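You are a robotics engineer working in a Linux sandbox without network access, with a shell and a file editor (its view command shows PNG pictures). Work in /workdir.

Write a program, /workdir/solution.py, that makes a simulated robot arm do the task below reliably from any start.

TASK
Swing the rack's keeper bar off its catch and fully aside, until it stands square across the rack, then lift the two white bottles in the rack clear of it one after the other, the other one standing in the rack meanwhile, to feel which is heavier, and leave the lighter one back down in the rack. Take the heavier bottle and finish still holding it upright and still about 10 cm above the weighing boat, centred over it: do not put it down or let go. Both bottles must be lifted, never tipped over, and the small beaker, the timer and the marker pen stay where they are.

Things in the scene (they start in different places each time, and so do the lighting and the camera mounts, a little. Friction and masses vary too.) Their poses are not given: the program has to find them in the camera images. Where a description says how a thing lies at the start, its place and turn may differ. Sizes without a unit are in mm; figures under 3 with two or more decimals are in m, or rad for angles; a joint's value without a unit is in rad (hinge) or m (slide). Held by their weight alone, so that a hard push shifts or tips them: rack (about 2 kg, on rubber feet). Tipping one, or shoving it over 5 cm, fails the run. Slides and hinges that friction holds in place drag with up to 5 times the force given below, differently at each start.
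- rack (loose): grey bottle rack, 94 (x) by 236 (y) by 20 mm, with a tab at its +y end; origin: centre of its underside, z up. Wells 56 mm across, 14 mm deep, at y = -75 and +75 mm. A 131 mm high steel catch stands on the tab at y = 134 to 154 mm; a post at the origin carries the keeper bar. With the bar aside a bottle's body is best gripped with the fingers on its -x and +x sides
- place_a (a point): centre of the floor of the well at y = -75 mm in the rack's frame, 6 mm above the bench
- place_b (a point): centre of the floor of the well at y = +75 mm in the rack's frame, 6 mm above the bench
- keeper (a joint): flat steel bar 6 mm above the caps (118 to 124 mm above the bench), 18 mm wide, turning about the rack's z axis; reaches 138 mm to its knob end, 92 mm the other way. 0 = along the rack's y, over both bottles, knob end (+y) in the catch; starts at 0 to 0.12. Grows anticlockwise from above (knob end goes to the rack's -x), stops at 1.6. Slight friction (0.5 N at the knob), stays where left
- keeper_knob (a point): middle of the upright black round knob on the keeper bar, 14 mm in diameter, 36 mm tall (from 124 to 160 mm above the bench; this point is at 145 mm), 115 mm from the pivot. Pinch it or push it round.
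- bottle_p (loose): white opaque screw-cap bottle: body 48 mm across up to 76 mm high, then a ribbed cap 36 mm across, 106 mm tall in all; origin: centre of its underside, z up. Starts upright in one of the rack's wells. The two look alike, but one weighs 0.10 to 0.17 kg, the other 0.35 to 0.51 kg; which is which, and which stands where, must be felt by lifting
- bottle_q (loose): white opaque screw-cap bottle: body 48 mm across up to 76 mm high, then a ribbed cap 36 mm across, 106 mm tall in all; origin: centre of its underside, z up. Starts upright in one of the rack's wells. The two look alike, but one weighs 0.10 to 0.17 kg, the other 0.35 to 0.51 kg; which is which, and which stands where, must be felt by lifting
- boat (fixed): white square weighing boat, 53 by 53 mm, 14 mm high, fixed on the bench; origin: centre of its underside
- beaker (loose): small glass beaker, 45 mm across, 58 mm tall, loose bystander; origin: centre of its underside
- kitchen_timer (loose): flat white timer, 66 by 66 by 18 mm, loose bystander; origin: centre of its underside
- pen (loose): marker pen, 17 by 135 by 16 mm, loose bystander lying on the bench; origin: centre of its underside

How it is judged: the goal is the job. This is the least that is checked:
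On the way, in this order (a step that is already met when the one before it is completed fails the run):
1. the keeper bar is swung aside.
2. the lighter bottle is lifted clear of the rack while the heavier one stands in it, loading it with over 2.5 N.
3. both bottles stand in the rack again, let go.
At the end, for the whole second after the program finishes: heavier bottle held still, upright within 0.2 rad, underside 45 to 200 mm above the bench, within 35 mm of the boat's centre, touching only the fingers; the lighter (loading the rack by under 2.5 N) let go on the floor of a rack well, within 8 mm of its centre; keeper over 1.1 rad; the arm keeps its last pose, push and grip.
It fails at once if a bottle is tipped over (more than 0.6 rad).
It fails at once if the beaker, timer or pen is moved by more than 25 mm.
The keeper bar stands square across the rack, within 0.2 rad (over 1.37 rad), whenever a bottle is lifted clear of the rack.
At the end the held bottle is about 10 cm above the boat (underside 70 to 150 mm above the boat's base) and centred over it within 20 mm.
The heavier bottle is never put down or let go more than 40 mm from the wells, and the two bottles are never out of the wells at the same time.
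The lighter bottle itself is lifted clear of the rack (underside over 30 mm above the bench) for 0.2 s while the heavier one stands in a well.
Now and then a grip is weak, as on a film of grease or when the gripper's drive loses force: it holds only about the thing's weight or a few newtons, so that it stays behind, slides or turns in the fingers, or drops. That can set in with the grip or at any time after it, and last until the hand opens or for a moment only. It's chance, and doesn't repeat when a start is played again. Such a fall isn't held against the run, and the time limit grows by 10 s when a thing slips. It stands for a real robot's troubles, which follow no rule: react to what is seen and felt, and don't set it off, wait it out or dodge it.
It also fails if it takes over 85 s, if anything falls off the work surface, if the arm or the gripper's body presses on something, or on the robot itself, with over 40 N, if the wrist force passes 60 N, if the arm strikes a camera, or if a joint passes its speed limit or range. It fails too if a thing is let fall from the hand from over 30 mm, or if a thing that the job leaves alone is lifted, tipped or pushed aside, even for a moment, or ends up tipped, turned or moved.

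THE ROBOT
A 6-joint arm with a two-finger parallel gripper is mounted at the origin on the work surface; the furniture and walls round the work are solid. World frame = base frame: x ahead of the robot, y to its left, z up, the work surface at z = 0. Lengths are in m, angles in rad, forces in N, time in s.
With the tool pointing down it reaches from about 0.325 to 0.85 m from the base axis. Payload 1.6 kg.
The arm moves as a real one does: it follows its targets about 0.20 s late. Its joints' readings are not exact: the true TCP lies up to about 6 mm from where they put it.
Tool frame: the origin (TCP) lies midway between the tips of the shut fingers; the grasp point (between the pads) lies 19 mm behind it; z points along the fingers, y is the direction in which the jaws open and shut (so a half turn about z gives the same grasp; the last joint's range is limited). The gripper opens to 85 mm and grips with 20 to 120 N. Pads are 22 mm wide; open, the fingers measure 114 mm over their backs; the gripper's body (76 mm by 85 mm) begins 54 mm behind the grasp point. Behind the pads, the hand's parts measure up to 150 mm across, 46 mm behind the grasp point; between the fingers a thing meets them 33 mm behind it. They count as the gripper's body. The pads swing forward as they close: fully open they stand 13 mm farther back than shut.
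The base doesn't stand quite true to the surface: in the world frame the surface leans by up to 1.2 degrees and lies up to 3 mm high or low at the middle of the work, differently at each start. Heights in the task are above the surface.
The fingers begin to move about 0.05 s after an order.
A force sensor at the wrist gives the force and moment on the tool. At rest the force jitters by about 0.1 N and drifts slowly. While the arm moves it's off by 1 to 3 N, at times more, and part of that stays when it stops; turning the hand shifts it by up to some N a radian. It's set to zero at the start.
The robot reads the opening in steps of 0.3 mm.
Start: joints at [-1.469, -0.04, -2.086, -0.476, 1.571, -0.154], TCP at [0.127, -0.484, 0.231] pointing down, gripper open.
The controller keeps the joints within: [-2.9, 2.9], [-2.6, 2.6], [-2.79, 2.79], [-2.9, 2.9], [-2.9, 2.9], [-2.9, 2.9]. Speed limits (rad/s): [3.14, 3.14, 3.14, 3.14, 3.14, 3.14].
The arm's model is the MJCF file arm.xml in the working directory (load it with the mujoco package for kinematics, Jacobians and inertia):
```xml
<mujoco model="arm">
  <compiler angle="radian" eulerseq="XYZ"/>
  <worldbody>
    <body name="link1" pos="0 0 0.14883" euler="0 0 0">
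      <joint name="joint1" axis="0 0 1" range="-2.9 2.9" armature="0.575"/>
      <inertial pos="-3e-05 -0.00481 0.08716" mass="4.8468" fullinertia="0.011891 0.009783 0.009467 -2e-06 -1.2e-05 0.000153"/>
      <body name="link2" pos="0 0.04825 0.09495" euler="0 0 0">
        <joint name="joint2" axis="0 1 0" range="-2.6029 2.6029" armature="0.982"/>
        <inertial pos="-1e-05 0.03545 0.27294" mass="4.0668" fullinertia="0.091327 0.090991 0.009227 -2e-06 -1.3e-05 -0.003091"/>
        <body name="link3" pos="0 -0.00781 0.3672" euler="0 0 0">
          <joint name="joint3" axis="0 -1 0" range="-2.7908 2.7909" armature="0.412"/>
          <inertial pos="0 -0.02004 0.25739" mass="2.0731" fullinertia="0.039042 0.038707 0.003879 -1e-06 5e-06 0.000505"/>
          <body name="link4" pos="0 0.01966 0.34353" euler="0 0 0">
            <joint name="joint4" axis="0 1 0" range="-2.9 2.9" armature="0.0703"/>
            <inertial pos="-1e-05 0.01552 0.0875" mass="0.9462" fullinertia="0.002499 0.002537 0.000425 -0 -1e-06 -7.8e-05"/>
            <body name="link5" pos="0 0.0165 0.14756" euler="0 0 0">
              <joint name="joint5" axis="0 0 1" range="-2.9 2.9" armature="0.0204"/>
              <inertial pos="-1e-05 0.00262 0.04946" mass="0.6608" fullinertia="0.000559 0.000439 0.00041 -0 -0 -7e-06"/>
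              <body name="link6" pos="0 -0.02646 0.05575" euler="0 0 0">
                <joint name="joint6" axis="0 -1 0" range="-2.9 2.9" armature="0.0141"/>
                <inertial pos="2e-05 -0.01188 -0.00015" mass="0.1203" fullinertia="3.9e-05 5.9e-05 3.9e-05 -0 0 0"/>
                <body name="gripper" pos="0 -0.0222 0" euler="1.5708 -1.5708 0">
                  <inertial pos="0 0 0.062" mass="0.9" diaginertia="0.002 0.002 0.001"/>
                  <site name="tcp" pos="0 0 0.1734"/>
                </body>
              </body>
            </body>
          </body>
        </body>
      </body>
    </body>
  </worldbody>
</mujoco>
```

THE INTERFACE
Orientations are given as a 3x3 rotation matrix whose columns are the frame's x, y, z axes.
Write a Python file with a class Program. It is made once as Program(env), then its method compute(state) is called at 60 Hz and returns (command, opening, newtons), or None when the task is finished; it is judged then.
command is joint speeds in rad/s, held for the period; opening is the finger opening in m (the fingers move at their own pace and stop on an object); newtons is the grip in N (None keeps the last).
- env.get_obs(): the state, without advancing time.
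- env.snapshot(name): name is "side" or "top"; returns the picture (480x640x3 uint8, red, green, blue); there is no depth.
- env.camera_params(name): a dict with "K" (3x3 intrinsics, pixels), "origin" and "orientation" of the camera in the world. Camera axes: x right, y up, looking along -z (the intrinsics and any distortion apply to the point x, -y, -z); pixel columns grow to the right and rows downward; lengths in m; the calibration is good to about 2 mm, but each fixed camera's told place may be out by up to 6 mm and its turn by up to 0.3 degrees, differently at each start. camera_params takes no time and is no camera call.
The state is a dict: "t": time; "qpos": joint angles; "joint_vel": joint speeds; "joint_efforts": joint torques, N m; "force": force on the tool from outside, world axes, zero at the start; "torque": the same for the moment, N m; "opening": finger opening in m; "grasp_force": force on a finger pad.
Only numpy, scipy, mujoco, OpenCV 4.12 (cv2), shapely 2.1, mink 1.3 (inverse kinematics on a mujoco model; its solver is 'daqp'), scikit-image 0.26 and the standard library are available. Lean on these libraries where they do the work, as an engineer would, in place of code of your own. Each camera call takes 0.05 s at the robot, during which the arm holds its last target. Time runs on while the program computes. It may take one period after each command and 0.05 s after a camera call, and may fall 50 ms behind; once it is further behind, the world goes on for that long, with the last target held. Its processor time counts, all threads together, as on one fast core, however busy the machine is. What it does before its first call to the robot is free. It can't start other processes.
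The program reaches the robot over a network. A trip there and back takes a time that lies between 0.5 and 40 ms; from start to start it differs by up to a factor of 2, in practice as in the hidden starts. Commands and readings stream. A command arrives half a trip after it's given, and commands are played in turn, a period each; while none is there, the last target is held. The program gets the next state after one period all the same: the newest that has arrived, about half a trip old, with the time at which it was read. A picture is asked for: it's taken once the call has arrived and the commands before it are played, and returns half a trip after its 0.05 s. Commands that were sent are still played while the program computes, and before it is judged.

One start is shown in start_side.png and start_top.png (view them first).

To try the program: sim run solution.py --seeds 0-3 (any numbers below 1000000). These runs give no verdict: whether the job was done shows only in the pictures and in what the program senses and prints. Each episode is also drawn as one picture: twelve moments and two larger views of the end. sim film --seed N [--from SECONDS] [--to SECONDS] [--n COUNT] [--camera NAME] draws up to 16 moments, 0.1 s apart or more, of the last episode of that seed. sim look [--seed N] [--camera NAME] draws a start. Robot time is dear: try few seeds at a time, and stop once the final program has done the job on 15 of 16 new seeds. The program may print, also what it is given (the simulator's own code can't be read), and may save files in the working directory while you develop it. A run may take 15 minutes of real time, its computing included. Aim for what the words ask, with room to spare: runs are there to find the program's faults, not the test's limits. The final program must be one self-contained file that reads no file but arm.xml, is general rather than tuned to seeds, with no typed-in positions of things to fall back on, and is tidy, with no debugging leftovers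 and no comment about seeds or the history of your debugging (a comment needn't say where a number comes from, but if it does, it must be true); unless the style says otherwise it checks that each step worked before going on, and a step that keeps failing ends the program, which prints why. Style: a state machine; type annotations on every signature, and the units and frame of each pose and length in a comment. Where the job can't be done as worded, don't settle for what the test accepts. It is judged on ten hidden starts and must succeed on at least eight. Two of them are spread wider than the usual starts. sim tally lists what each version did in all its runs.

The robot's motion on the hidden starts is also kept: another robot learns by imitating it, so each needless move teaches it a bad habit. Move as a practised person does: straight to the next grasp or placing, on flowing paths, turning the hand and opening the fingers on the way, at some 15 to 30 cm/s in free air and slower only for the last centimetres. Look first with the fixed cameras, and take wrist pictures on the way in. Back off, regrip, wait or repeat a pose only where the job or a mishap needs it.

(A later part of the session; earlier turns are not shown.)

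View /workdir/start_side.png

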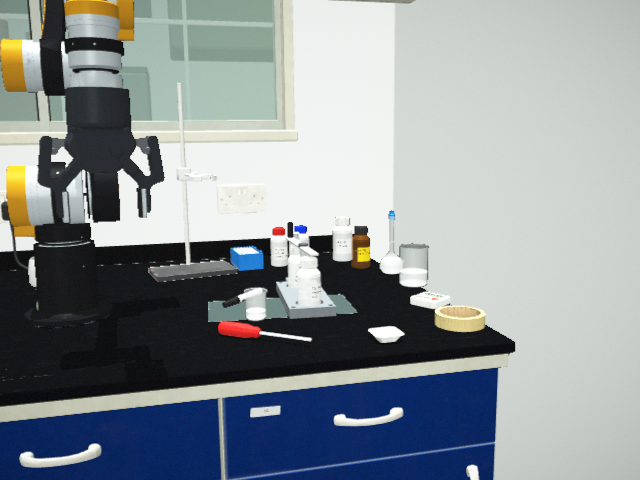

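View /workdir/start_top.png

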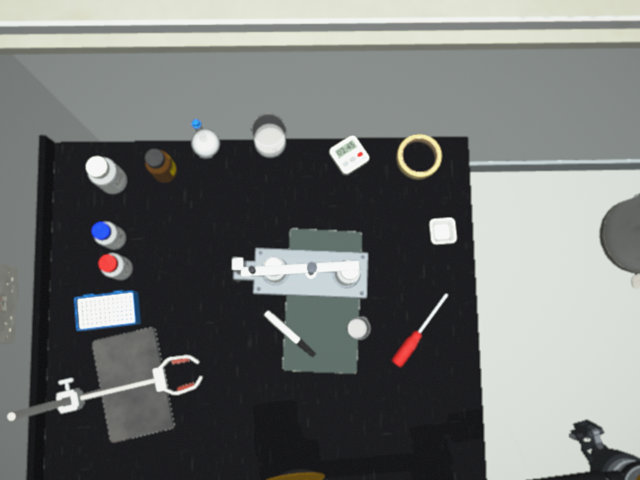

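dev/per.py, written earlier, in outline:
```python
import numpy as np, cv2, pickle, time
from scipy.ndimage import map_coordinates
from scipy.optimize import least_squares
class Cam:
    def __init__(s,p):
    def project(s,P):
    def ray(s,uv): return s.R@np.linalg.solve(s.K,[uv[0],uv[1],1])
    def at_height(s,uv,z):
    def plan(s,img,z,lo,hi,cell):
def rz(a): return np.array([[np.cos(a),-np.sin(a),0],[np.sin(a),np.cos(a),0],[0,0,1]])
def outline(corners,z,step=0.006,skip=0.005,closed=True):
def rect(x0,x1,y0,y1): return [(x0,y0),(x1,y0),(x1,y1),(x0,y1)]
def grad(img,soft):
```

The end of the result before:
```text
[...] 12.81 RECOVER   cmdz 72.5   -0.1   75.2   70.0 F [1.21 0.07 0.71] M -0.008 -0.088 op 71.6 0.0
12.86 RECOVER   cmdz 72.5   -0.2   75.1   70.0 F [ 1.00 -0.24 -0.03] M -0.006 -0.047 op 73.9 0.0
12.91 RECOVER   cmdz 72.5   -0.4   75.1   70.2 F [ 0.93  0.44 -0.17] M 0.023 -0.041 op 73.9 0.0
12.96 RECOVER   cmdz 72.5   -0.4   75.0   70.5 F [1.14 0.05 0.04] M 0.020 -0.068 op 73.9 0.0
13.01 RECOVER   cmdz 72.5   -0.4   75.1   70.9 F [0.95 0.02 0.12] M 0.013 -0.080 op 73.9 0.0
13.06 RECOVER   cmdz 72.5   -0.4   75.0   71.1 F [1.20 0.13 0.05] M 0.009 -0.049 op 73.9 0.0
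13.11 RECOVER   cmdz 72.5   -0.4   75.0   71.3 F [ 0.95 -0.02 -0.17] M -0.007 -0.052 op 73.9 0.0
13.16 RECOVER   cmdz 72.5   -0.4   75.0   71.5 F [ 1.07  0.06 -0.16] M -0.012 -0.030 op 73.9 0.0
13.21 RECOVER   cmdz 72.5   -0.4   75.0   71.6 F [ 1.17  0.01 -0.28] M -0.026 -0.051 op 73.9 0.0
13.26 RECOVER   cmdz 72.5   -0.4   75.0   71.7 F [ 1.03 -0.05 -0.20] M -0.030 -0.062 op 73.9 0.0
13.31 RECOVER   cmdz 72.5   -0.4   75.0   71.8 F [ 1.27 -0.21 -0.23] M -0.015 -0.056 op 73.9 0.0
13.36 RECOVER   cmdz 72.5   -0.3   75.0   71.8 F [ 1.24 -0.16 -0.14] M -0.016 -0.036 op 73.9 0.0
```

```bash
cd /workdir; cat > dev/v4.py <<'E'
import pickle,sys,numpy as np,glob,cv2
sys.path.insert(0,'dev');from per import *
np.set_printoptions(precision=1,suppress=True,linewidth=200,floatmode='fixed')
fs=sorted(glob.glob('data/r*.pkl'));ims=[]
for f in fs:
    d=pickle.load(open(f,'rb'));L=d['log'];o=[]
    for i in range(1,len(L)):
        if L[i]['state']=='WEIGH' and L[i-1]['state']=='GRIP':
            j=max(k for k in range(i) if L[k]['opening']>.072)
            a=L[i]['rack'][3];R=rz(a);f0=np.mean([l['force'] for l in L[j-3:j+2]],0);m0=np.mean([l['torque'] for l in L[j-3:j+2]],0)
            first=next((l for l in L[j:i+3] if l['grasp_force']>0),None)
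            o.append('%.1f %s'%(first['opening']*1e3,(np.mean([l['force'] for l in L[i+3:i+9]],0)-f0)@R))
    print(f[-10:],L[-1]['rack'][:3]*1e3,o)
    top=Cam(d['cams']['top']);side=Cam(d['cams']['side'])
    T=d['pics'][0][2];S=[p for p in d['pics'] if p[0]=='side'][0][2]
    x,y=np.meshgrid(np.arange(.22,.36,.0005),np.arange(.28,.13,-.0005));uv=top.project(np.stack([x,y,0*x+.265],-1)).astype(np.float32)
    a=cv2.remap(T,uv[...,0],uv[...,1],cv2.INTER_CUBIC)
    x,z=np.meshgrid(np.arange(.22,.36,.0005),np.arange(.31,.22,-.0005));uv=side.project(np.stack([x,0*x+.18,z],-1)).astype(np.float32)
    b=cv2.remap(S,uv[...,0],uv[...,1],cv2.INTER_CUBIC)
    for im in(a,b): im[::40,::4]=(255,0,0);im[::4,::40]=(255,0,0)
    ims.append(np.vstack([a,b]))
cv2.imwrite('dev/m.png',np.hstack(ims[:6])[...,::-1])
E
python dev/v4.py
```

View /workdir/dev/m.png

```text
097817.pkl [585.8 117.2  -2.2] ['48.8 [0.4 0.1 3.2]', '46.9 [0.3 0.1 2.7]', '48.8 [1.1 0.1 3.2]']
428840.pkl [564.1   5.4  -3.8] ['48.8 [ 1.1 -0.1  3.5]', '48.8 [ 0.3 -0.3  2.6]', '48.8 [0.6 1.4 4.6]']
970779.pkl [609.8  96.0  -3.0] ['48.8 [ 0.5 -0.6  2.6]', '48.8 [ 0.6 -0.0  2.7]']
651409.pkl [458.6  94.4  -7.4] ['51.4 [0.3 0.4 2.9]', '51.4 [0.1 0.4 4.2]']
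443253.pkl [471.1  49.5  -6.2] ['51.4 [ 0.7 -0.1  3.2]', '48.8 [-0.6 -0.2  5.1]', '46.9 [-0.0 -0.1  3.1]', '46.9 [0.3 0.3 3.1]', '48.8 [-1.4 -0.6  8.0]']
957049.pkl [599.0 -12.8  -4.1] ['48.8 [1.0 0.2 3.4]', '48.8 [0.7 0.1 2.8]', '46.9 [ 1.5 -0.4  2.3]']
022937.pkl [533.9  30.0  -4.4] ['53.9 [0.6 0.0 2.9]', '51.4 [1.0 0.2 2.5]', '48.8 [0.6 0.2 3.1]', '46.9 [0.1 0.2 3.9]', '48.8 [ 0.4 -0.5  3.7]']
626821.pkl [552.1 165.8  -6.1] ['53.9 [ 0.3 -0.1  2.4]', '48.8 [0.8 0.2 2.9]', '53.9 [1.0 0.2 2.3]']
```

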